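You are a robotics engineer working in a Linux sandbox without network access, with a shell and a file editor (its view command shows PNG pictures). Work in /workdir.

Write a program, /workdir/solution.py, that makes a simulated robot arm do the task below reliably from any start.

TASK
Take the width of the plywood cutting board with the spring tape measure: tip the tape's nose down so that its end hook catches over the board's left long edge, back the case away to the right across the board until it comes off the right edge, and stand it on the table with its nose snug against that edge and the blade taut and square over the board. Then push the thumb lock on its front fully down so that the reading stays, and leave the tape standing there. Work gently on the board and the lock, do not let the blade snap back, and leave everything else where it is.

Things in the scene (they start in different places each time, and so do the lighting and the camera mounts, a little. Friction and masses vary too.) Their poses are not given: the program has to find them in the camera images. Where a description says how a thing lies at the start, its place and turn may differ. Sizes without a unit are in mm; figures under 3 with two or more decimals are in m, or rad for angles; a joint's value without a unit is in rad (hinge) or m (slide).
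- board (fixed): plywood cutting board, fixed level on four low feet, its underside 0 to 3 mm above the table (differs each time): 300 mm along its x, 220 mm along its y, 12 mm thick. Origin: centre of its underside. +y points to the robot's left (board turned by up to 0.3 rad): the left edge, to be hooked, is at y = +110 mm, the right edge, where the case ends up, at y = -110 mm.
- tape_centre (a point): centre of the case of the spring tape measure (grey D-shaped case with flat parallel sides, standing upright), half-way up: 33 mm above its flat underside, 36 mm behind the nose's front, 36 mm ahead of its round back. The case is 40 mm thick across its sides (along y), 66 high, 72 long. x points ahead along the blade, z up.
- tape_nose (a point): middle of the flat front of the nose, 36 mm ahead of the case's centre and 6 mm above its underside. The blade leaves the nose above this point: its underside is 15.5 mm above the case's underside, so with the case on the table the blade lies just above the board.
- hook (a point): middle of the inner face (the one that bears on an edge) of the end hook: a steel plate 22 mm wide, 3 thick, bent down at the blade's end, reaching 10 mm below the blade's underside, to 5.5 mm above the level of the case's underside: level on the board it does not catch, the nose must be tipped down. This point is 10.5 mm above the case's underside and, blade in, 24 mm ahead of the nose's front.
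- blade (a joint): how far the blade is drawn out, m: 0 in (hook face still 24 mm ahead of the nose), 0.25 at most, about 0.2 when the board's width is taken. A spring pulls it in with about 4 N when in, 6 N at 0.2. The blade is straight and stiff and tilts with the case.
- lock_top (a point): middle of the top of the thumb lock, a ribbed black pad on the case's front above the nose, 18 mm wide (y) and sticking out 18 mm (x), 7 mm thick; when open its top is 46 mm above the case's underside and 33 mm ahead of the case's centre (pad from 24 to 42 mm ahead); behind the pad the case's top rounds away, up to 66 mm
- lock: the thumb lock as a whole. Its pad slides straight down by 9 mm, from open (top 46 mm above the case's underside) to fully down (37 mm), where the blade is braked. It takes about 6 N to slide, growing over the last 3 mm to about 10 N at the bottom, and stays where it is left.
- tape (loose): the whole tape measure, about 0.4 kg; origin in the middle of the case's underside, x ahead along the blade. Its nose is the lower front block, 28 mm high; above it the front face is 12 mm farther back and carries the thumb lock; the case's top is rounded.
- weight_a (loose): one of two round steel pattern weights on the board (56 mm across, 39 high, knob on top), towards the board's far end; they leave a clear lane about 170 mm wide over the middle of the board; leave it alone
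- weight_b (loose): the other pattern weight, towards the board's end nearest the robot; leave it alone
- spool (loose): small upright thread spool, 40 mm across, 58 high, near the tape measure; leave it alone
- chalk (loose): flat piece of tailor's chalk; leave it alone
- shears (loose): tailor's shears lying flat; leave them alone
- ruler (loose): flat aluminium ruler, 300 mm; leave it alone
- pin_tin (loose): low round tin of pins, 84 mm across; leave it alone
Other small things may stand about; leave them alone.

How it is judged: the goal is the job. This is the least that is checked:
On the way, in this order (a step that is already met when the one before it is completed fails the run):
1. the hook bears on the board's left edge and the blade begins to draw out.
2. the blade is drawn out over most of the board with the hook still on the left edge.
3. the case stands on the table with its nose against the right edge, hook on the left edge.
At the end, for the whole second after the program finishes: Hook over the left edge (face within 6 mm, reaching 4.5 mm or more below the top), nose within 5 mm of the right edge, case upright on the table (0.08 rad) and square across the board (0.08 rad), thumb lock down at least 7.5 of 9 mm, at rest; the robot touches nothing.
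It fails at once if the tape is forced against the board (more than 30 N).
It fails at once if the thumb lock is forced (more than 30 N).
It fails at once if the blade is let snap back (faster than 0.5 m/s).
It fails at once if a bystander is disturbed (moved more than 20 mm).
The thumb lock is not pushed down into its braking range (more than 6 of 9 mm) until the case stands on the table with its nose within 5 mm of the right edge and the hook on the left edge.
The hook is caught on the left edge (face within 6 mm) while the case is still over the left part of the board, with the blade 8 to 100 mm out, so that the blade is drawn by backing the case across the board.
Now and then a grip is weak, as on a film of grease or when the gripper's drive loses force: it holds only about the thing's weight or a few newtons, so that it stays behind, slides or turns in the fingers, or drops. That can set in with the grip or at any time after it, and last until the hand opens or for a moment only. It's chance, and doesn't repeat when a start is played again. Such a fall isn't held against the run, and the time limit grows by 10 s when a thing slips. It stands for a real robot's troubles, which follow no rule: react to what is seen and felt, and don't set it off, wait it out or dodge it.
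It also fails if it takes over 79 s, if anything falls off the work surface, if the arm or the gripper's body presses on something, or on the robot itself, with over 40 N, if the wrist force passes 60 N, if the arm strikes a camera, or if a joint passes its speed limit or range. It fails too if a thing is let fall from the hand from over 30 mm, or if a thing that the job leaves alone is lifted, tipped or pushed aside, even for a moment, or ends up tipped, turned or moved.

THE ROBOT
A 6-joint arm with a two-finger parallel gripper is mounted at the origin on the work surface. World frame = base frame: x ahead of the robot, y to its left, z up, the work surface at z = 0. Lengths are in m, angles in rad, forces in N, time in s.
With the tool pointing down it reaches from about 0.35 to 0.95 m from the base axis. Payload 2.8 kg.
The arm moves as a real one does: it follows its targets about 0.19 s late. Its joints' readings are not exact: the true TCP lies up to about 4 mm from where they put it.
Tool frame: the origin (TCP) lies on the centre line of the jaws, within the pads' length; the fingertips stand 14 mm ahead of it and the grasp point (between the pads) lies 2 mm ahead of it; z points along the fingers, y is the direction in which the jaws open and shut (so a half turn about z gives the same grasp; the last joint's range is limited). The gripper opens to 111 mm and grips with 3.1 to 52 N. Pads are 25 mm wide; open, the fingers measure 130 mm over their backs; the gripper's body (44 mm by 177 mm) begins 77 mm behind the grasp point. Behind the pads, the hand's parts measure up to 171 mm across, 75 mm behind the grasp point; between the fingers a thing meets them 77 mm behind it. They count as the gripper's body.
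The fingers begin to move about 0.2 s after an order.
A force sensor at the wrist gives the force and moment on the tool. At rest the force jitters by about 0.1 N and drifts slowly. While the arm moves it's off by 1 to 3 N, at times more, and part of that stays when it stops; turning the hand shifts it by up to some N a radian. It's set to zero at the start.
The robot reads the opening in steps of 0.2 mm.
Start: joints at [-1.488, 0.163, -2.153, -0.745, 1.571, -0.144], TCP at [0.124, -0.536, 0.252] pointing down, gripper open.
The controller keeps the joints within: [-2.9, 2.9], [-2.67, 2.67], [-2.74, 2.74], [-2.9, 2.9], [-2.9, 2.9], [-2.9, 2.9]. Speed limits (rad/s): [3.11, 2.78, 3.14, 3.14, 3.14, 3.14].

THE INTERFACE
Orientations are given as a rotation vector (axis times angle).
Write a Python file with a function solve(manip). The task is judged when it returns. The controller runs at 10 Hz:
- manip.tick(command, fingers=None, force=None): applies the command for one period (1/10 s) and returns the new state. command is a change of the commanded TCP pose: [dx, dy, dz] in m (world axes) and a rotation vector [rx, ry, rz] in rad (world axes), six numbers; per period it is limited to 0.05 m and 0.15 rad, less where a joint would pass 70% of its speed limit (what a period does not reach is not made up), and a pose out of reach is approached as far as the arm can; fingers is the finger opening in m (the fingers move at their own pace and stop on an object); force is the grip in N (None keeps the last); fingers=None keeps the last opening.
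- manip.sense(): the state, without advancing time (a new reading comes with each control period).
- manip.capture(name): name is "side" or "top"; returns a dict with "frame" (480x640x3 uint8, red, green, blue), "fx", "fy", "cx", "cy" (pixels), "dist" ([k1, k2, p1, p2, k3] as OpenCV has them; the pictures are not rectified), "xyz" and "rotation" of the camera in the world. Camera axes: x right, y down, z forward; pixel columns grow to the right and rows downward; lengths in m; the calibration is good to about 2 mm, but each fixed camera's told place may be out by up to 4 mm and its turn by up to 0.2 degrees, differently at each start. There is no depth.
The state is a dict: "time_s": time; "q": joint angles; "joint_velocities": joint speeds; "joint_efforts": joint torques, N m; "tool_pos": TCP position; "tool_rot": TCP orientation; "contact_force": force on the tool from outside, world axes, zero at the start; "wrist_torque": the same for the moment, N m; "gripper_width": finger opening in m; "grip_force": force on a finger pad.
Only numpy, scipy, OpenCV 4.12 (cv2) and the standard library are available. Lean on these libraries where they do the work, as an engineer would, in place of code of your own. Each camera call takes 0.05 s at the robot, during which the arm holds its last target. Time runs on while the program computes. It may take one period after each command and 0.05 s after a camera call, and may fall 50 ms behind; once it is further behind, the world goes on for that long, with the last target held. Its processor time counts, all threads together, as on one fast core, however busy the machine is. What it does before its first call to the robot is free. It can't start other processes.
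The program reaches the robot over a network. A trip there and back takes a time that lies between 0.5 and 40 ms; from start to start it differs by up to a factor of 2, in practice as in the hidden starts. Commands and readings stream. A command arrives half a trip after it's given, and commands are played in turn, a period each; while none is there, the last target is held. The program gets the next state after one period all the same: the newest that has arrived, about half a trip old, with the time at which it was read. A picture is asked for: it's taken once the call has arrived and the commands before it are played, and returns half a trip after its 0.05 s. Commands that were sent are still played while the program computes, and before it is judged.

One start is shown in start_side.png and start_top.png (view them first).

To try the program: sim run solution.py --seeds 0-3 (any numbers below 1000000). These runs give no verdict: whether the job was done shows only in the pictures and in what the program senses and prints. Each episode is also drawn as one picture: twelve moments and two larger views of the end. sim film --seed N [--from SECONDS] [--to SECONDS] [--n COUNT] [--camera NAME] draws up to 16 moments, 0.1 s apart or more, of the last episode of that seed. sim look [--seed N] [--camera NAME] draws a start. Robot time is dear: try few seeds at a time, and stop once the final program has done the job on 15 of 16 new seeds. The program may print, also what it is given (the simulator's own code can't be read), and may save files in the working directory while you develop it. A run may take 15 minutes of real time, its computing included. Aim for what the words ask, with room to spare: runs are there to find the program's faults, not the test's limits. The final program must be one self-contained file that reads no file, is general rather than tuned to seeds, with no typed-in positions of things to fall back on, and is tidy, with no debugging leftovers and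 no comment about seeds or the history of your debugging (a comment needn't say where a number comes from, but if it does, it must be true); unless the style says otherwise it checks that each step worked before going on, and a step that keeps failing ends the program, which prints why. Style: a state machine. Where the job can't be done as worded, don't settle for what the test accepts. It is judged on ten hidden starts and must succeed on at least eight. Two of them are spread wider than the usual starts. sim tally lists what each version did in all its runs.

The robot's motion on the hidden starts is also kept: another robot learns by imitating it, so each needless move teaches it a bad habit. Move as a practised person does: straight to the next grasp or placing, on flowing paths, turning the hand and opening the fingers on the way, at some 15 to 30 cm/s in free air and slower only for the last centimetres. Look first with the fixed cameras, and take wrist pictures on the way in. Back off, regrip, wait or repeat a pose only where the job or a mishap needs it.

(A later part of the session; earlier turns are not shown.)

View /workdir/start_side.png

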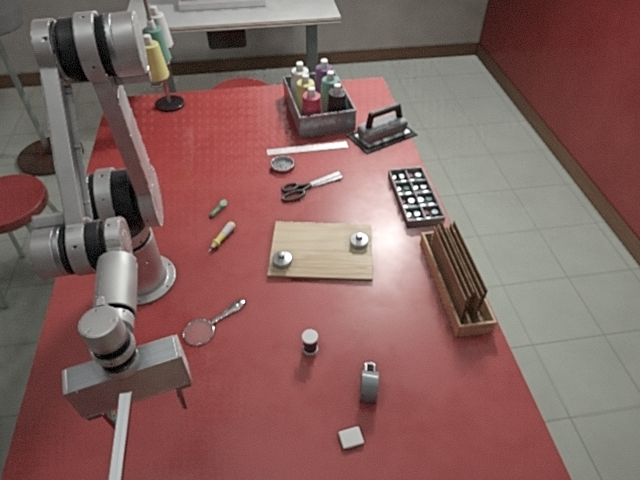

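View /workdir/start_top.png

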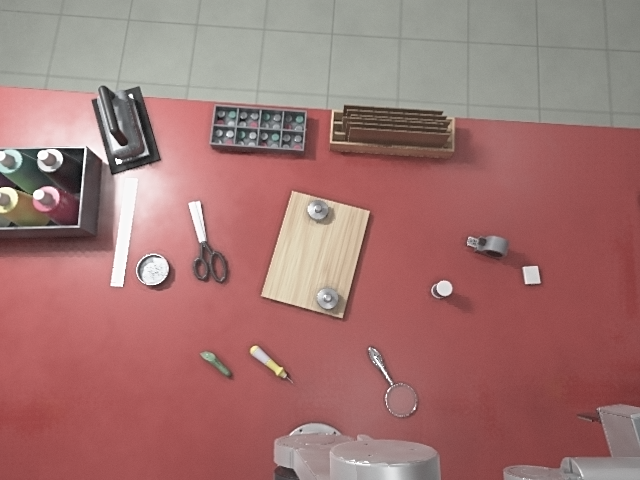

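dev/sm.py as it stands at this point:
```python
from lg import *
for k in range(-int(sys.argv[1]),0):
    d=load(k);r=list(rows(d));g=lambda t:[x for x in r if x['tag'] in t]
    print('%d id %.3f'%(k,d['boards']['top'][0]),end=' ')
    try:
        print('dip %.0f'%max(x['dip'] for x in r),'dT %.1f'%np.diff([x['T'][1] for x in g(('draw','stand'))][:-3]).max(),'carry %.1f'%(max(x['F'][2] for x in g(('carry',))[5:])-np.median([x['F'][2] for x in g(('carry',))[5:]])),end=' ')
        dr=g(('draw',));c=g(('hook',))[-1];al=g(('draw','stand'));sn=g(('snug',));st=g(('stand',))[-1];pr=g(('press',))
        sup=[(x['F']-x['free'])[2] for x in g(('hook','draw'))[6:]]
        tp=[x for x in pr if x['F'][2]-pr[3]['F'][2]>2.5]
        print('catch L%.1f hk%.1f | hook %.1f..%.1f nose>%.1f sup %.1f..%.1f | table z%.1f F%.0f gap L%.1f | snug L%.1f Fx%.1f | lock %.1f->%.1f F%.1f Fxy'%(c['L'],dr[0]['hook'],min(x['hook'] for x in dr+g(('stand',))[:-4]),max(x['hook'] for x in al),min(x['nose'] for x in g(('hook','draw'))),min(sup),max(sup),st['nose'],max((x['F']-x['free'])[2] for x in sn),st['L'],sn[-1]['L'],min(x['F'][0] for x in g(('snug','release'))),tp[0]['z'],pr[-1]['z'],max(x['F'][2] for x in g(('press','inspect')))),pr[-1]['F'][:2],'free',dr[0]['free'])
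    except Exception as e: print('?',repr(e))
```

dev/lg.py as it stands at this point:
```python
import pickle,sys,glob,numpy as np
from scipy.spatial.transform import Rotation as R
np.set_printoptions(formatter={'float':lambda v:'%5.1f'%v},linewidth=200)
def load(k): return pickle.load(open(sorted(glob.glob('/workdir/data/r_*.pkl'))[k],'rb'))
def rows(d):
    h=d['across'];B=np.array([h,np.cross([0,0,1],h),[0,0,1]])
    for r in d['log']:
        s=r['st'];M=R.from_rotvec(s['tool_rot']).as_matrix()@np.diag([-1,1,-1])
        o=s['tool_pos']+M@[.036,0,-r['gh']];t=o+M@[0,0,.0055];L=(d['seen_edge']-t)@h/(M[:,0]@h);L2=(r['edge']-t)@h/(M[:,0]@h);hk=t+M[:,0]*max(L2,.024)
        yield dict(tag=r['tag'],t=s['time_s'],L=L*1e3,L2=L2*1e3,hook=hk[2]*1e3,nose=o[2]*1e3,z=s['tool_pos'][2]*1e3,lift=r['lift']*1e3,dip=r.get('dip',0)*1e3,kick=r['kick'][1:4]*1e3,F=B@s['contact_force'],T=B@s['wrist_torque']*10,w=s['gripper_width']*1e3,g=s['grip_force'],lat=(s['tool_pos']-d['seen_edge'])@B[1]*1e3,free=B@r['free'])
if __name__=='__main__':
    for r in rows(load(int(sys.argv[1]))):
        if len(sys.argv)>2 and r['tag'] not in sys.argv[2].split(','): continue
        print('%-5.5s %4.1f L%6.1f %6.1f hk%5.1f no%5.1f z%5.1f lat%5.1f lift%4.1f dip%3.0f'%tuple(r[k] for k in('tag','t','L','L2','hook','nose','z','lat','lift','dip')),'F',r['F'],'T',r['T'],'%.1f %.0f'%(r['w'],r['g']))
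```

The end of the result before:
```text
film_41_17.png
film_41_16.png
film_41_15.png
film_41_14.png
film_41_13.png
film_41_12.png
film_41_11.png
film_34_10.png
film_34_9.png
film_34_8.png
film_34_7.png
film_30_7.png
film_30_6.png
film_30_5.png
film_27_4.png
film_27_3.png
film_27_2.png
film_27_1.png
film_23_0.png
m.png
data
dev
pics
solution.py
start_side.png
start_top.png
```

```bash
cd /workdir && sed -n 320,530p solution.py
```

View /workdir/pics/film_41_14.png

```text
        self.forces = deque([self.force], 4)
        self.fingers, self.grip = None, GRIP_FORCE
        self.exact = False                  # whether the joints' slack is made up for
        self.senses = np.zeros(6)           # which way each joint last ran
        self.kick = np.zeros(6)
        self.rebase()

    @property
    def pose(self):
        ahead = Rotation.from_rotvec(self.state["tool_rot"]).apply(TOOL_IN_TAPE[0])
        yaw = np.arctan2(-ahead[0], ahead[1]) + np.pi / 2
        return np.r_[self.state["tool_pos"], yaw, -np.arcsin(ahead[2])]

    @property
    def force(self):
        return np.array(self.state["contact_force"])

    @property
    def steady_force(self):
        return np.median(self.forces, axis=0)

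    @property
    def width(self):
        return self.state["gripper_width"]

    def rebase(self):
        """Go on from where the hand really is."""
        self.expected = self.pose           # where the lagging arm should be by now
        self.lift = self.dip = 0.0          # added to the commanded height and pitch
        self.dipped = 0.0                   # how much of the dip has been made
        self.halt()

    def halt(self):
        """Drop the part of the motion that the arm has not yet made."""
        self.goal = self.target = self.expected
        self.recent = deque([self.goal] * len(self.SMOOTHING), len(self.SMOOTHING))

    def slack_correction(self, target):
        """A joint that reverses stands still at first; give it a head start that then fades."""
        jac = jacobian(self.state["q"])
        twist = np.r_[target[:3] - self.target[:3], (tool_rotation(target) * tool_rotation(self.target).inv()).as_rotvec()]
        rates = np.linalg.lstsq(jac, twist, rcond=1e-3)[0]
        senses = np.where(np.abs(rates) > 1e-4, np.sign(rates), self.senses)
        self.kick = 0.9 * self.kick + self.exact * 0.7 * SLACK * senses * (senses * self.senses < 0)
        self.senses = senses
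        return jac @ self.kick

    def tick(self):
        self.recent.append(self.goal)
        target = self.SMOOTHING @ np.array(self.recent)
        correction = self.slack_correction(target)
        place = target[:3] + correction[:3] + [0, 0, self.lift]
        rotation = Rotation.from_rotvec(correction[3:]) * tool_rotation(target + [0, 0, 0, 0, self.dip])
        command = np.r_[place - self.sent_place, (rotation * self.sent_rotation.inv()).as_rotvec()]
        self.state = self.manip.tick(command, fingers=self.fingers, force=self.grip)
        self.sent_place, self.sent_rotation = place, rotation
        self.expected = (self.expected + self.target) / 2
        self.dipped = (self.dipped + self.dip) / 2
        self.target = target
        self.forces.append(self.force)

    def move(self, *legs, turn_rate=0.8):
        """Run through (pose, speed) legs, yielding after every period."""
        poses = np.array([self.goal] + [pose for pose, _ in legs])
        steps = np.diff(poses, axis=0)
        times = np.r_[0, np.cumsum(np.maximum(np.linalg.norm(steps[:, :3], axis=1) / [speed for _, speed in legs],
                                              np.linalg.norm(steps[:, 3:], axis=1) / turn_rate))]
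        for time in np.linspace(0, times[-1], max(1, round(times[-1] / PERIOD)) + 1)[1:]:
            self.goal = np.array([np.interp(time, times, column) for column in poses.T])
            self.tick()
            yield

    def settle(self, periods=5):
        """Let the motion run out, yielding after every period."""
        for _ in range(periods):
            self.tick()
            yield

    def hides(self, eye, point, radius):
        """Whether the arm comes between a camera and the surroundings of a point."""
        places = skeleton(self.state["q"])[0]
        along = np.linspace(places[1:-1], places[2:], 6).reshape(-1, 3)
        scale = (eye[2] - point[2]) / (eye[2] - along[:, 2])
        seen_at = eye[:2] + (along[:, :2] - eye[:2]) * scale[:, None]
        return (np.linalg.norm(seen_at - point[:2], axis=1) < radius + 0.07 * scale).any()


# ---------------------------------------------------------------- the job

class Job:
    """The states. Each does one step, checks it and returns the next state."""

    def __init__(self, manip):
        self.manip = manip
        self.arm = Arm(manip)
        self.lookout = self.arm.pose
        self.free_force = np.zeros(3)       # the sensor's reading with the tape held and touching nothing
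        self.grip_height = GRIP_HEIGHT
        self.holding = False
        self.hooked = False                 # the hook is down behind the left edge
        self.at_right_edge = False          # the tape was let go there with its blade out

    def run(self):
        state, mishaps = self.look, 0
        while state:
            try:
                state = state()
            except Mishap as mishap:
                mishaps += 1
                print(f"{state.__name__}: {mishap}")
                if mishaps > MAX_MISHAPS:
                    raise Failure(f"{mishaps} mishaps, the last one: {mishap}") from None
                state = self.recover

    # -- geometry. `span` is the length from the nose to the hook's face.

    def hand_for(self, span, hook_z, nose_z, beyond=0.0):
        """Hand pose with the hook's tip at the left edge (or beyond it) and the nose's lower corner at nose_z."""
        pitch = np.arcsin((nose_z - hook_z) / np.hypot(span, HOOK_TIP)) + np.arctan2(HOOK_TIP, span)
        tip = self.edge + beyond * self.across + [0, 0, hook_z]
        to_hand = [-NOSE_AHEAD - span, 0, self.grip_height - HOOK_TIP]
        return np.r_[tip + tape_axes(self.heading, pitch) @ to_hand, self.heading, pitch]

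    def draw_legs(self, start, end, raised=0.0):
        """The way across between two spans: the hook well down the edge, the nose just clear of the board."""
        legs = []
        for span in np.linspace(start, end, int(abs(end - start) / 0.004) + 2):
            nose_z = np.interp(span, [STUB_LENGTH, 0.08], [CATCH_NOSE_Z + raised / 4, 0.021 + raised])
            speed = np.interp(span, [STUB_LENGTH, 0.13], [0.02, 0.08])
            legs.append((self.hand_for(span, CATCH_HOOK_Z, nose_z), speed))
        return legs

    def span_and_hook_z(self, pose):
        """For a hand pose: the span that would reach the left edge, and the height of the hook's tip."""
        axes = tape_axes(*pose[3:])
        root = pose[:3] + axes @ [NOSE_AHEAD, 0, HOOK_TIP - self.grip_height]
        span = (self.edge - root) @ self.across / (axes[:, 0] @ self.across)
        return span, root[2] + axes[2, 0] * max(span, STUB_LENGTH)

    def over_lock(self, height, ahead=0.0):
        """Hand pose with the fingertips at a height over the open lock of the tape at the right edge."""
        place = self.edge + (PRESS_AHEAD + ahead - BOARD_WIDTH) * self.across
        return np.r_[place[:2], LOCK_TOP + FINGERTIP + height, self.heading, 0]

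    def carry_legs(self, start, end):
        """A low arc from one hand pose to above another, raised where it passes over something."""
        length = np.linalg.norm((end - start)[:2])
        poses = np.linspace(start, end, int(length / 0.01) + 2)
        swept = [(np.abs((self.clutter - pose[:2]) @ turn(pose[3]) - [0.012, 0]) < [0.07, 0.047]).all(1).any()
                 for pose in poses]
        floor = np.where(maximum_filter1d(swept, 5), TALLEST_BYSTANDER + 0.017, BOARD_TOP + 0.022)
        hook_drop = (NOSE_AHEAD + STUB_LENGTH) * np.sin(poses[:, 4]) + (self.grip_height - HOOK_TIP) * np.cos(poses[:, 4])
        needed = floor + np.maximum(hook_drop, self.grip_height)
        way = np.linspace(0, length, len(poses))
        poses[:, 2] = (needed - 0.4 * np.abs(way - way[:, None])).max(1)
        return [(poses[0], 0.15)] + [(pose, 0.25) for pose in poses[1:]]

    # -- feeling

    @property
    def tension(self):
        return (self.arm.force - self.free_force) @ self.across

    @property
    def support(self):
        return (self.arm.force - self.free_force)[2]

    @property
    def case_in_fingers(self):
        return abs(self.arm.width - CASE_WIDTH) < 0.004

    def watched(self, motion, limit=18.0):
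        """Pass on a motion's periods, giving it up at a collision or when the grip fails."""
        for _ in motion:
            if np.linalg.norm(self.arm.force - self.free_force) > limit:
                raise Mishap("ran into something")
            if self.holding and not self.case_in_fingers:
                raise Mishap("the tape has slipped out of the fingers")
            if self.holding and self.arm.state["grip_force"] < 0.4 * self.arm.grip:
                raise Mishap("the grip has gone weak")
            yield

    def go(self, *legs):
        for _ in self.watched(self.arm.move(*legs)):
            pass

    def wait(self, periods=5):
        for _ in self.watched(self.arm.settle(periods)):
            pass

    def wait_for(self, reached, complaint):
        if not any(reached() for _ in self.watched(self.arm.settle(12), limit=40.0)):
            raise Mishap(complaint)

    def go_until(self, reached, *legs):
        """Move until a contact is felt and stop there. Returns whether it was."""
        met = any(reached() for _ in self.watched(chain(self.arm.move(*legs), self.arm.settle(4)), limit=40.0))
        self.arm.halt()
        return met

    def keep_hook_down(self):
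        """Hold the hook at its planned height, yield if the tape bears on the board, and do not let it climb."""
        arm = self.arm
        span, hook_z = self.span_and_hook_z(arm.pose - [0, 0, 0, 0, arm.dipped])
        error = hook_z - self.span_and_hook_z(arm.expected)[1]
        change = 0.00015 * (self.support - 3) if self.support > 4 else -0.1 * error
        arm.lift = np.clip(arm.lift + change, -0.008, 0.008)
        # A hook that creeps up the edge drags the hand down by its friction; a blade on the edge pushes it up.
        if self.tension > 2 and span > 0.035:
            excess = np.clip(self.support - np.clip(self.support, -0.3, 2.3), -1.5, 1.5)
            arm.dip = np.clip(arm.dip - 0.0005 * excess / max(span + NOSE_AHEAD, 0.1), 0, 0.2)
```

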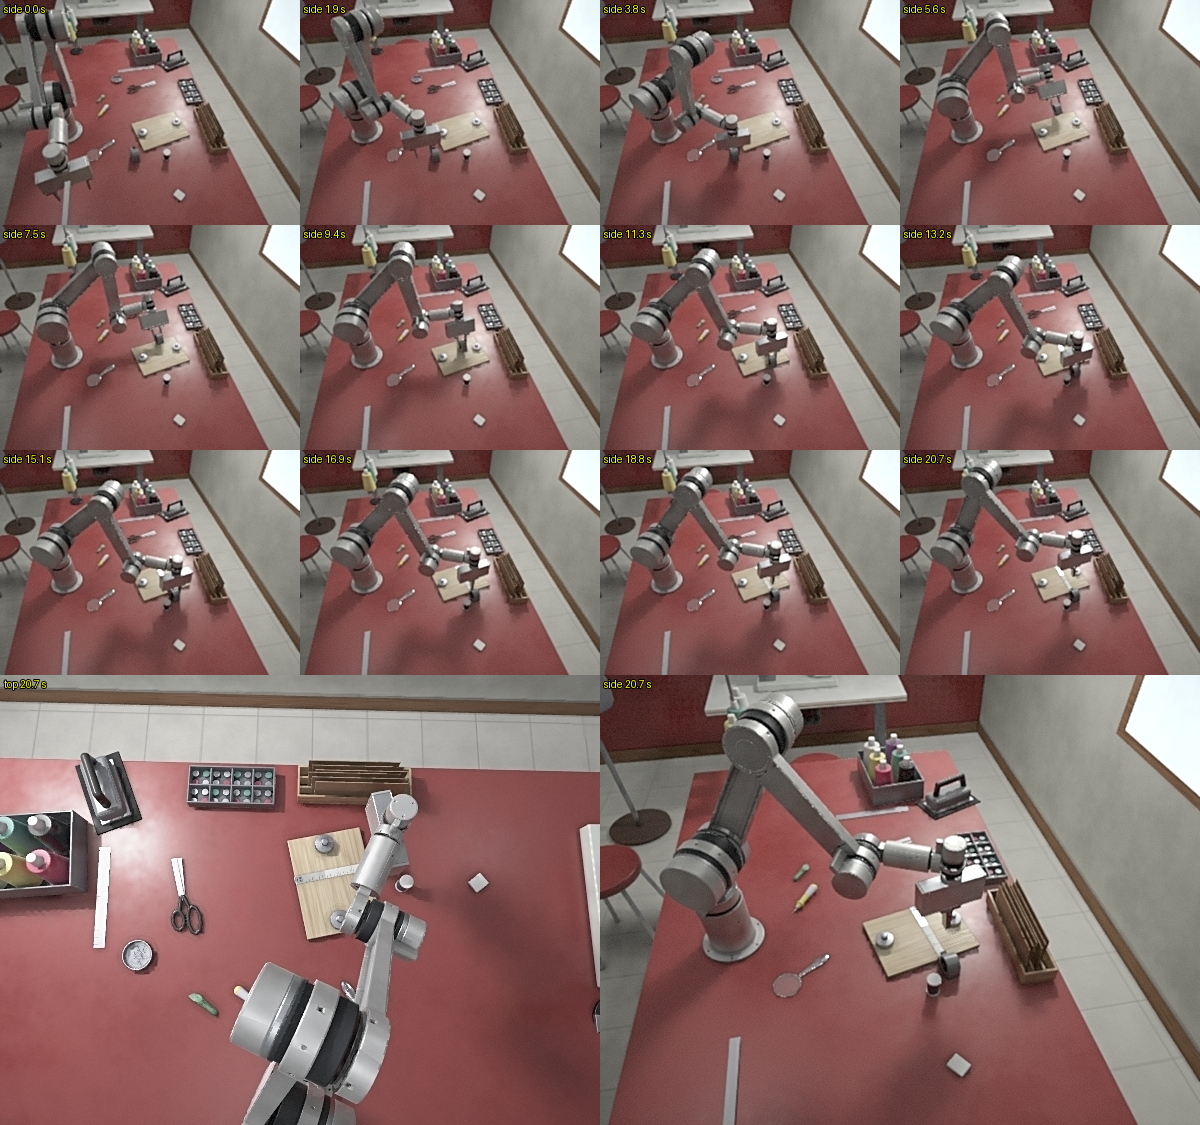

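```bash
cd /workdir && cat > dev/inj1.py <<'E'
def inject(s,tag,fingers,force):
    n=sum(l['tag']=='draw' for l in s.log)
    if tag=='draw' and n==22 and not getattr(s,'done',0):
        s.done=1; print('INJECT'); return fingers,3.1
    return fingers,force
E
cat solution.py dev/wrap.py dev/inj1.py > dev/w.py; sim run dev/w.py --seeds 18; python3 dev/sm.py 1; python3 dev/lg.py -1 draw recover | head -130
```

```text
seed 18: ran (32.77 s, 0.42 s of it while the program computed)
  peaks (forces smoothed over 0.04 s; joint_speed as a share of its limit): {'wrist_N': 16.33, 'joint_speed': 0.37}
  printed:
    INJECT
    draw: the grip has gone weak
    The tape stands locked at the right edge, its blade across the board.
    id 0.49 board [ 0.49  -0.012 -0.251] pick [0.499 0.016 0.046 1.294 0.   ] lane 0.004
seed 18 drawn, picture: /workdir/pics/film_42_18.png
1 run
-1 id 0.490 dip 3 dT 12.5 carry 11.0 catch L25.7 hk7.0 | hook 3.8..7.0 nose>18.6 sup -0.9..1.6 | table z0.2 F11 gap L225.7 | snug L220.8 Fx-7.1 | lock 61.5->52.4 F16.6 Fxy [  1.5  -2.1] free [ -0.2   0.1  -3.7]
draw   7.5 L  27.0   26.6 hk  7.0 no 19.0 z 68.5 lat -1.0 lift-1.6 dip  0 F [  4.4  -0.3  -4.0] T [ -0.1 -19.2   0.1] 39.8 45
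draw   7.7 L  27.9   27.4 hk  6.9 no 18.9 z 68.3 lat -1.1 lift-1.8 dip  0 F [  5.7  -0.0  -2.6] T [  0.4 -19.7  -0.2] 39.8 45
draw   7.8 L  28.9   28.5 hk  6.8 no 18.9 z 68.0 lat -1.1 lift-1.9 dip  0 F [  6.2  -0.1  -2.1] T [  0.6 -19.8  -0.3] 39.8 45
draw   7.8 L  30.2   29.8 hk  6.6 no 18.8 z 67.7 lat -1.1 lift-2.0 dip  0 F [  5.9  -0.4  -2.3] T [ -0.2 -19.7   0.1] 39.8 45
draw   8.0 L  31.7   31.3 hk  6.3 no 18.6 z 67.3 lat -1.1 lift-2.1 dip  0 F [  5.1   0.0  -2.5] T [ -0.3 -19.4  -0.2] 39.8 45
draw   8.1 L  33.2   32.8 hk  6.1 no 18.6 z 67.0 lat -1.1 lift-2.2 dip  0 F [  5.4  -0.3  -2.2] T [  0.1 -19.2  -0.0] 39.8 45
draw   8.2 L  34.8   34.4 hk  6.0 no 18.7 z 66.9 lat -1.1 lift-2.3 dip  0 F [  5.6   0.3  -2.2] T [  0.3 -18.8  -0.1] 39.8 45
draw   8.2 L  36.5   36.1 hk  6.1 no 18.9 z 66.8 lat -1.1 lift-2.3 dip  0 F [  5.2   0.8  -2.5] T [  1.2 -18.7  -0.3] 39.8 45
draw   8.3 L  38.4   38.0 hk  6.3 no 19.3 z 66.8 lat -1.1 lift-2.4 dip  0 F [  5.1   0.9  -3.0] T [  2.2 -18.0  -0.5] 39.8 45
draw   8.4 L  40.4   40.0 hk  6.6 no 19.7 z 66.9 lat -1.2 lift-2.5 dip  0 F [  4.8   0.8  -4.1] T [  2.1 -17.1  -0.5] 39.8 45
draw   8.6 L  42.6   42.2 hk  6.2 no 19.5 z 66.3 lat -1.3 lift-2.6 dip  1 F [  5.4  -0.2  -2.3] T [ -0.1 -18.2   0.0] 39.8 45
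draw   8.7 L  45.2   44.8 hk  5.1 no 18.7 z 65.2 lat -1.1 lift-2.7 dip  1 F [  5.3  -0.1  -2.5] T [ -0.7 -17.8   0.1] 39.8 45
draw   8.8 L  47.6   47.2 hk  4.9 no 18.6 z 64.8 lat -1.1 lift-2.7 dip  1 F [  5.2  -0.1  -2.6] T [ -0.2 -17.6  -0.1] 39.8 45
draw   8.8 L  50.3   49.9 hk  5.0 no 18.9 z 64.7 lat -1.1 lift-2.7 dip  1 F [  5.2  -0.2  -3.2] T [  0.4 -17.1  -0.0] 39.8 45
draw   8.9 L  53.1   52.7 hk  5.1 no 19.2 z 64.6 lat -1.1 lift-2.7 dip  1 F [  4.8  -0.0  -3.2] T [  0.6 -16.6  -0.0] 39.8 45
draw   9.1 L  56.2   55.8 hk  5.0 no 19.3 z 64.3 lat -1.0 lift-2.7 dip  1 F [  5.5   0.1  -2.4] T [ -0.2 -17.3  -0.0] 39.8 45
draw   9.2 L  59.5   59.1 hk  4.6 no 19.1 z 63.8 lat -1.0 lift-2.6 dip  1 F [  5.3  -0.5  -2.4] T [ -0.5 -17.1  -0.1] 39.8 45
draw   9.2 L  63.0   62.6 hk  4.6 no 19.4 z 63.7 lat -1.0 lift-2.6 dip  1 F [  5.5   0.2  -2.7] T [ -0.3 -17.0  -0.2] 39.8 45
draw   9.3 L  66.7   66.3 hk  4.8 no 19.7 z 63.7 lat -1.0 lift-2.5 dip  1 F [  5.1  -0.3  -3.0] T [ -0.2 -16.2  -0.1] 39.8 45
draw   9.4 L  70.7   70.3 hk  4.8 no 20.0 z 63.7 lat -0.9 lift-2.5 dip  1 F [  4.7   0.1  -3.5] T [ -0.3 -15.9   0.1] 39.8 45
draw   9.6 L  74.9   74.5 hk  4.7 no 20.1 z 63.4 lat -0.9 lift-2.4 dip  1 F [  5.1  -0.4  -2.5] T [ -1.0 -16.8  -0.1] 39.8 45
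draw   9.7 L  79.4   79.0 hk  4.6 no 20.1 z 63.1 lat -0.9 lift-2.4 dip  1 F [  5.3  -0.9  -2.4] T [ -0.8 -16.9  -0.2] 39.8 45
draw   9.8 L  85.1   84.8 hk  3.8 no 20.0 z 62.7 lat -0.6 lift-2.3 dip  1 F [  0.4   0.1  -4.1] T [ -0.6  -4.4   0.3] 40.0 3
draw  20.1 L  26.1   26.4 hk  6.8 no 19.3 z 68.9 lat -1.0 lift-1.4 dip  0 F [  4.4  -0.2  -4.5] T [ -0.5 -19.2  -0.1] 39.8 45
draw  20.2 L  26.9   27.2 hk  6.7 no 19.2 z 68.6 lat -1.0 lift-1.5 dip  0 F [  5.0  -0.3  -3.3] T [ -0.2 -19.3  -0.2] 39.8 45
draw  20.3 L  27.8   28.1 hk  6.7 no 19.0 z 68.3 lat -1.0 lift-1.7 dip  0 F [  6.1   0.2  -2.7] T [  0.7 -19.8  -0.6] 39.8 45
draw  20.4 L  28.9   29.2 hk  6.5 no 18.9 z 68.0 lat -1.1 lift-1.8 dip  0 F [  5.8  -0.2  -2.5] T [  0.1 -19.7  -0.4] 39.8 45
draw  20.5 L  30.2   30.5 hk  6.3 no 18.8 z 67.6 lat -1.1 lift-2.0 dip  0 F [  5.7  -0.1  -2.5] T [ -0.4 -19.5  -0.1] 39.8 45
draw  20.6 L  31.7   31.9 hk  6.0 no 18.6 z 67.2 lat -1.0 lift-2.1 dip  0 F [  5.9  -0.4  -2.4] T [ -0.4 -19.2  -0.0] 39.8 45
draw  20.7 L  33.1   33.4 hk  5.9 no 18.6 z 66.9 lat -1.0 lift-2.1 dip  0 F [  5.6   0.1  -3.0] T [ -0.2 -18.9  -0.3] 39.8 45
draw  20.8 L  34.7   34.9 hk  6.0 no 18.8 z 66.7 lat -1.0 lift-2.2 dip  0 F [  5.9  -0.4  -2.5] T [  0.3 -18.8  -0.3] 39.8 45
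draw  20.9 L  36.4   36.6 hk  6.1 no 19.0 z 66.7 lat -1.1 lift-2.3 dip  0 F [  5.3   0.4  -2.7] T [  0.8 -18.4  -0.5] 39.8 45
draw  21.0 L  38.3   38.5 hk  6.4 no 19.4 z 66.7 lat -1.1 lift-2.4 dip  0 F [  4.8   1.1  -3.3] T [  1.8 -17.6  -0.6] 39.8 45
draw  21.1 L  40.3   40.5 hk  6.6 no 19.7 z 66.7 lat -1.1 lift-2.5 dip  0 F [  4.6   1.2  -4.0] T [  2.4 -17.1  -0.6] 39.8 45
draw  21.2 L  42.6   42.9 hk  5.8 no 19.2 z 65.8 lat -1.2 lift-2.6 dip  0 F [  5.4  -0.3  -2.5] T [ -0.5 -18.0  -0.2] 39.8 45
draw  21.3 L  45.1   45.3 hk  5.0 no 18.7 z 65.0 lat -1.0 lift-2.6 dip  0 F [  5.4  -0.1  -2.4] T [ -0.7 -17.8  -0.3] 39.8 45
draw  21.4 L  47.6   47.8 hk  5.0 no 18.8 z 64.8 lat -1.0 lift-2.6 dip  0 F [  4.8  -0.2  -2.6] T [ -0.2 -17.6  -0.3] 39.8 45
draw  21.5 L  50.2   50.4 hk  5.2 no 19.1 z 64.7 lat -1.1 lift-2.6 dip  0 F [  4.4  -0.4  -3.2] T [  0.0 -16.9  -0.3] 39.8 45
draw  21.6 L  53.1   53.3 hk  5.3 no 19.4 z 64.6 lat -1.1 lift-2.6 dip  0 F [  4.6  -0.5  -3.0] T [ -0.1 -16.6  -0.4] 39.8 45
draw  21.7 L  56.2   56.4 hk  4.8 no 19.1 z 64.0 lat -1.0 lift-2.6 dip  0 F [  5.1  -0.6  -2.5] T [ -0.8 -17.1  -0.3] 39.8 45
draw  21.8 L  59.6   59.8 hk  4.6 no 19.1 z 63.6 lat -0.9 lift-2.5 dip  0 F [  5.2  -1.2  -3.2] T [ -1.2 -17.0  -0.4] 39.8 45
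draw  21.9 L  63.1   63.3 hk  4.7 no 19.4 z 63.6 lat -0.9 lift-2.5 dip  0 F [  4.9  -0.7  -2.9] T [ -1.0 -16.4  -0.4] 39.8 45
draw  22.0 L  66.8   67.0 hk  4.8 no 19.8 z 63.6 lat -0.9 lift-2.4 dip  0 F [  5.4  -0.6  -4.0] T [ -1.4 -16.1  -0.3] 39.8 45
draw  22.1 L  70.8   71.0 hk  4.8 no 20.0 z 63.5 lat -0.9 lift-2.4 dip  0 F [  5.1  -1.0  -3.4] T [ -2.2 -16.1  -0.6] 39.8 45
draw  22.2 L  75.0   75.3 hk  4.6 no 20.0 z 63.1 lat -0.9 lift-2.3 dip  0 F [  4.8  -1.4  -3.0] T [ -2.2 -16.5  -0.5] 39.8 45
draw  22.3 L  79.5   79.7 hk  4.7 no 20.2 z 63.0 lat -0.9 lift-2.2 dip  0 F [  5.0  -1.2  -3.5] T [ -2.4 -16.2  -0.7] 39.8 45
draw  22.4 L  84.2   84.4 hk  4.8 no 20.4 z 62.9 lat -0.9 lift-2.2 dip  0 F [  5.8  -0.9  -3.4] T [ -2.6 -15.8  -0.9] 39.8 45
draw  22.5 L  89.2   89.4 hk  4.9 no 20.6 z 62.7 lat -0.9 lift-2.1 dip  0 F [  5.5  -1.6  -3.0] T [ -2.3 -15.4  -0.9] 39.8 45
draw  22.6 L  94.5   94.7 hk  4.9 no 20.7 z 62.4 lat -0.9 lift-2.1 dip  0 F [  5.3  -1.3  -3.5] T [ -2.1 -15.3  -0.8] 39.8 45
draw  22.7 L 100.2  100.4 hk  5.0 no 20.7 z 62.1 lat -0.8 lift-2.1 dip  0 F [  5.2  -1.0  -3.9] T [ -2.2 -15.1  -1.0] 39.8 45
draw  22.8 L 106.1  106.4 hk  5.0 no 20.8 z 61.8 lat -0.8 lift-2.0 dip  0 F [  5.7  -1.2  -4.2] T [ -2.1 -14.8  -1.2] 39.8 45
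draw  22.9 L 112.5  112.7 hk  5.1 no 20.9 z 61.6 lat -0.8 lift-2.0 dip  0 F [  5.1  -1.2  -3.9] T [ -2.4 -14.8  -1.2] 39.8 45
draw  23.0 L 119.2  119.5 hk  5.1 no 20.9 z 61.3 lat -0.8 lift-2.0 dip  0 F [  5.6  -1.0  -3.7] T [ -2.1 -14.7  -1.3] 39.8 45
draw  23.1 L 126.3  126.5 hk  5.1 no 20.9 z 61.1 lat -0.8 lift-2.0 dip  0 F [  6.2  -1.5  -4.2] T [ -2.0 -14.7  -1.3] 39.8 45
draw  23.2 L 133.6  133.8 hk  5.1 no 21.0 z 60.8 lat -0.8 lift-2.0 dip  1 F [  5.6  -0.9  -4.2] T [ -2.6 -14.5  -1.7] 39.8 45
draw  23.3 L 141.1  141.3 hk  5.1 no 21.0 z 60.6 lat -0.8 lift-2.0 dip  1 F [  5.3  -1.1  -4.3] T [ -2.3 -14.7  -1.6] 39.8 45
draw  23.4 L 148.7  148.9 hk  5.1 no 21.0 z 60.4 lat -0.8 lift-1.9 dip  2 F [  5.5  -1.1  -4.1] T [ -2.3 -14.7  -1.8] 39.8 45
draw  23.5 L 156.3  156.6 hk  5.0 no 21.0 z 60.2 lat -0.8 lift-1.9 dip  2 F [  5.2  -1.1  -3.8] T [ -2.7 -14.7  -2.0] 39.8 45
draw  23.6 L 164.0  164.2 hk  5.0 no 21.0 z 60.0 lat -0.8 lift-1.9 dip  2 F [  5.9  -1.6  -3.6] T [ -2.6 -14.9  -2.0] 39.8 45
draw  23.7 L 171.7  171.9 hk  4.9 no 21.0 z 59.8 lat -0.8 lift-1.9 dip  2 F [  6.1  -1.1  -3.4] T [ -2.5 -15.0  -2.1] 39.8 45
draw  23.8 L 179.4  179.6 hk  4.9 no 21.0 z 59.7 lat -0.8 lift-1.9 dip  2 F [  5.2  -1.8  -3.5] T [ -3.0 -15.1  -2.6] 39.8 45
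draw  23.9 L 187.1  187.3 hk  4.9 no 21.0 z 59.5 lat -0.8 lift-1.9 dip  2 F [  5.7  -1.6  -4.1] T [ -2.8 -15.0  -2.6] 39.8 45
draw  24.0 L 194.9  195.1 hk  4.9 no 21.0 z 59.4 lat -0.8 lift-1.9 dip  2 F [  5.9  -1.4  -4.7] T [ -2.4 -15.1  -2.4] 39.8 45
```

```bash
cd /workdir && python3 dev/lg.py -1 recover | head -70; sim film --seed 18 --from 9.6 --to 11.1 --n 16 --camera top
```

```text
recov  9.8 L  90.2   89.9 hk  3.2 no 19.5 z 61.8 lat -0.3 lift-2.3 dip  1 F [ -0.2   0.2  -3.6] T [ -0.0  -3.0  -0.1] 39.8 45
recov  9.9 L  91.7   91.3 hk  2.6 no 19.2 z 61.5 lat -0.3 lift-2.1 dip  1 F [ -0.4  -0.7  -3.2] T [ -0.7  -3.0   0.2] 39.8 45
recov 10.1 L  90.9   90.5 hk  0.0 no 17.7 z 60.4 lat  0.8 lift-1.8 dip  1 F [ -0.5   0.0  -4.4] T [  0.4  -3.3  -0.2] 39.8 45
recov 10.2 L  88.1   87.7 hk  1.3 no 19.8 z 62.9 lat -0.4 lift-1.3 dip  1 F [  0.1   0.1  -3.5] T [ -0.1  -3.8   0.1] 39.8 45
recov 10.2 L  85.3   84.9 hk  5.9 no 23.8 z 66.9 lat -2.3 lift-1.3 dip  1 F [  0.1   0.1  -3.6] T [  0.1  -4.0  -0.2] 39.8 45
recov 10.3 L  82.6   82.2 hk  9.3 no 25.6 z 68.6 lat -2.9 lift-1.3 dip  1 F [ -0.3   0.5  -4.1] T [  0.3  -3.7  -0.1] 39.8 45
recov 10.4 L  78.1   77.8 hk 15.5 no 29.1 z 71.5 lat -4.2 lift-1.3 dip  1 F [ -0.1   0.1  -3.9] T [  0.5  -3.5  -0.0] 39.8 45
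recov 10.6 L  73.7   73.4 hk 23.2 no 33.1 z 74.5 lat -4.3 lift-1.3 dip  1 F [  0.2  -0.6  -3.4] T [ -0.2  -2.6   0.2] 40.0 4
recov 10.7 L  67.7   67.4 hk 30.4 no 35.4 z 75.3 lat -3.1 lift-1.3 dip  1 F [  0.1   0.4  -3.4] T [ -0.1  -2.1   0.0] 40.0 4
recov 10.8 L  61.4   61.1 hk 38.0 no 38.5 z 76.5 lat -3.9 lift-1.3 dip  1 F [  0.2  -0.3  -3.8] T [  0.1  -1.4  -0.1] 40.0 4
recov 10.8 L  56.8   56.5 hk 43.0 no 40.4 z 76.9 lat -5.0 lift-1.3 dip  1 F [  0.3  -0.4  -3.1] T [ -0.1  -0.8   0.1] 40.0 4
recov 10.9 L  54.3   54.0 hk 42.9 no 38.6 z 74.1 lat -4.9 lift-1.3 dip  1 F [  0.0  -0.5  -3.6] T [ -0.0  -0.4  -0.1] 40.0 4
recov 11.1 L  53.6   53.3 hk 39.3 no 34.3 z 69.3 lat -3.5 lift-1.3 dip  1 F [ -0.0  -0.4  -3.8] T [ -0.0  -0.0  -0.1] 40.0 4
recov 11.2 L  53.7   53.3 hk 34.7 no 29.4 z 64.2 lat -2.2 lift-1.3 dip  1 F [ -0.1  -0.1  -4.0] T [  0.1  -0.1  -0.0] 40.0 4
recov 11.2 L  53.8   53.5 hk 30.9 no 25.5 z 60.3 lat -1.5 lift-1.3 dip  1 F [  0.8   1.0   1.0] T [  1.5  -1.3  -0.0] 40.0 4
recov 11.3 L  53.9   53.5 hk 28.1 no 22.7 z 57.4 lat -1.5 lift-1.3 dip  1 F [  0.6  -0.4  -0.5] T [ -0.9  -0.9   0.0] 40.0 4
recov 11.4 L  54.1   53.7 hk 26.5 no 21.1 z 55.8 lat -0.9 lift-1.3 dip  1 F [  0.0  -0.5  -2.7] T [ -0.7   0.2   0.0] 40.0 4
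recov 11.6 L  54.1   53.7 hk 27.2 no 21.8 z 56.6 lat -1.0 lift-1.3 dip  1 F [  0.2  -0.2  -0.3] T [ -0.0   0.0  -0.2] 45.7 0
recov 11.7 L  54.0   53.7 hk 28.8 no 23.4 z 58.1 lat -1.1 lift 0.0 dip  0 F [ -0.0   0.1   0.2] T [  0.1  -0.1  -0.2] 57.2 0
recov 11.8 L  54.0   53.7 hk 29.6 no 24.2 z 58.9 lat -1.1 lift 0.0 dip  0 F [  0.2  -0.1   0.1] T [ -0.0  -0.0  -0.0] 64.7 0
recov 11.8 L  54.1   53.8 hk 29.9 no 24.5 z 59.3 lat -0.3 lift 0.0 dip  0 F [  0.0   0.1  -0.5] T [ -0.1   0.0   0.1] 65.9 0
recov 11.9 L  54.4   54.0 hk 33.8 no 28.4 z 63.2 lat -0.0 lift 0.0 dip  0 F [ -0.1   0.3  -1.0] T [ -0.0   0.1  -0.1] 65.9 0
recov 12.1 L  54.3   54.0 hk 43.1 no 37.8 z 72.6 lat -0.6 lift 0.0 dip  0 F [  0.3  -0.5   0.1] T [ -0.0  -0.1   0.1] 65.9 0
picture: /workdir/pics/part_0_18.png
```

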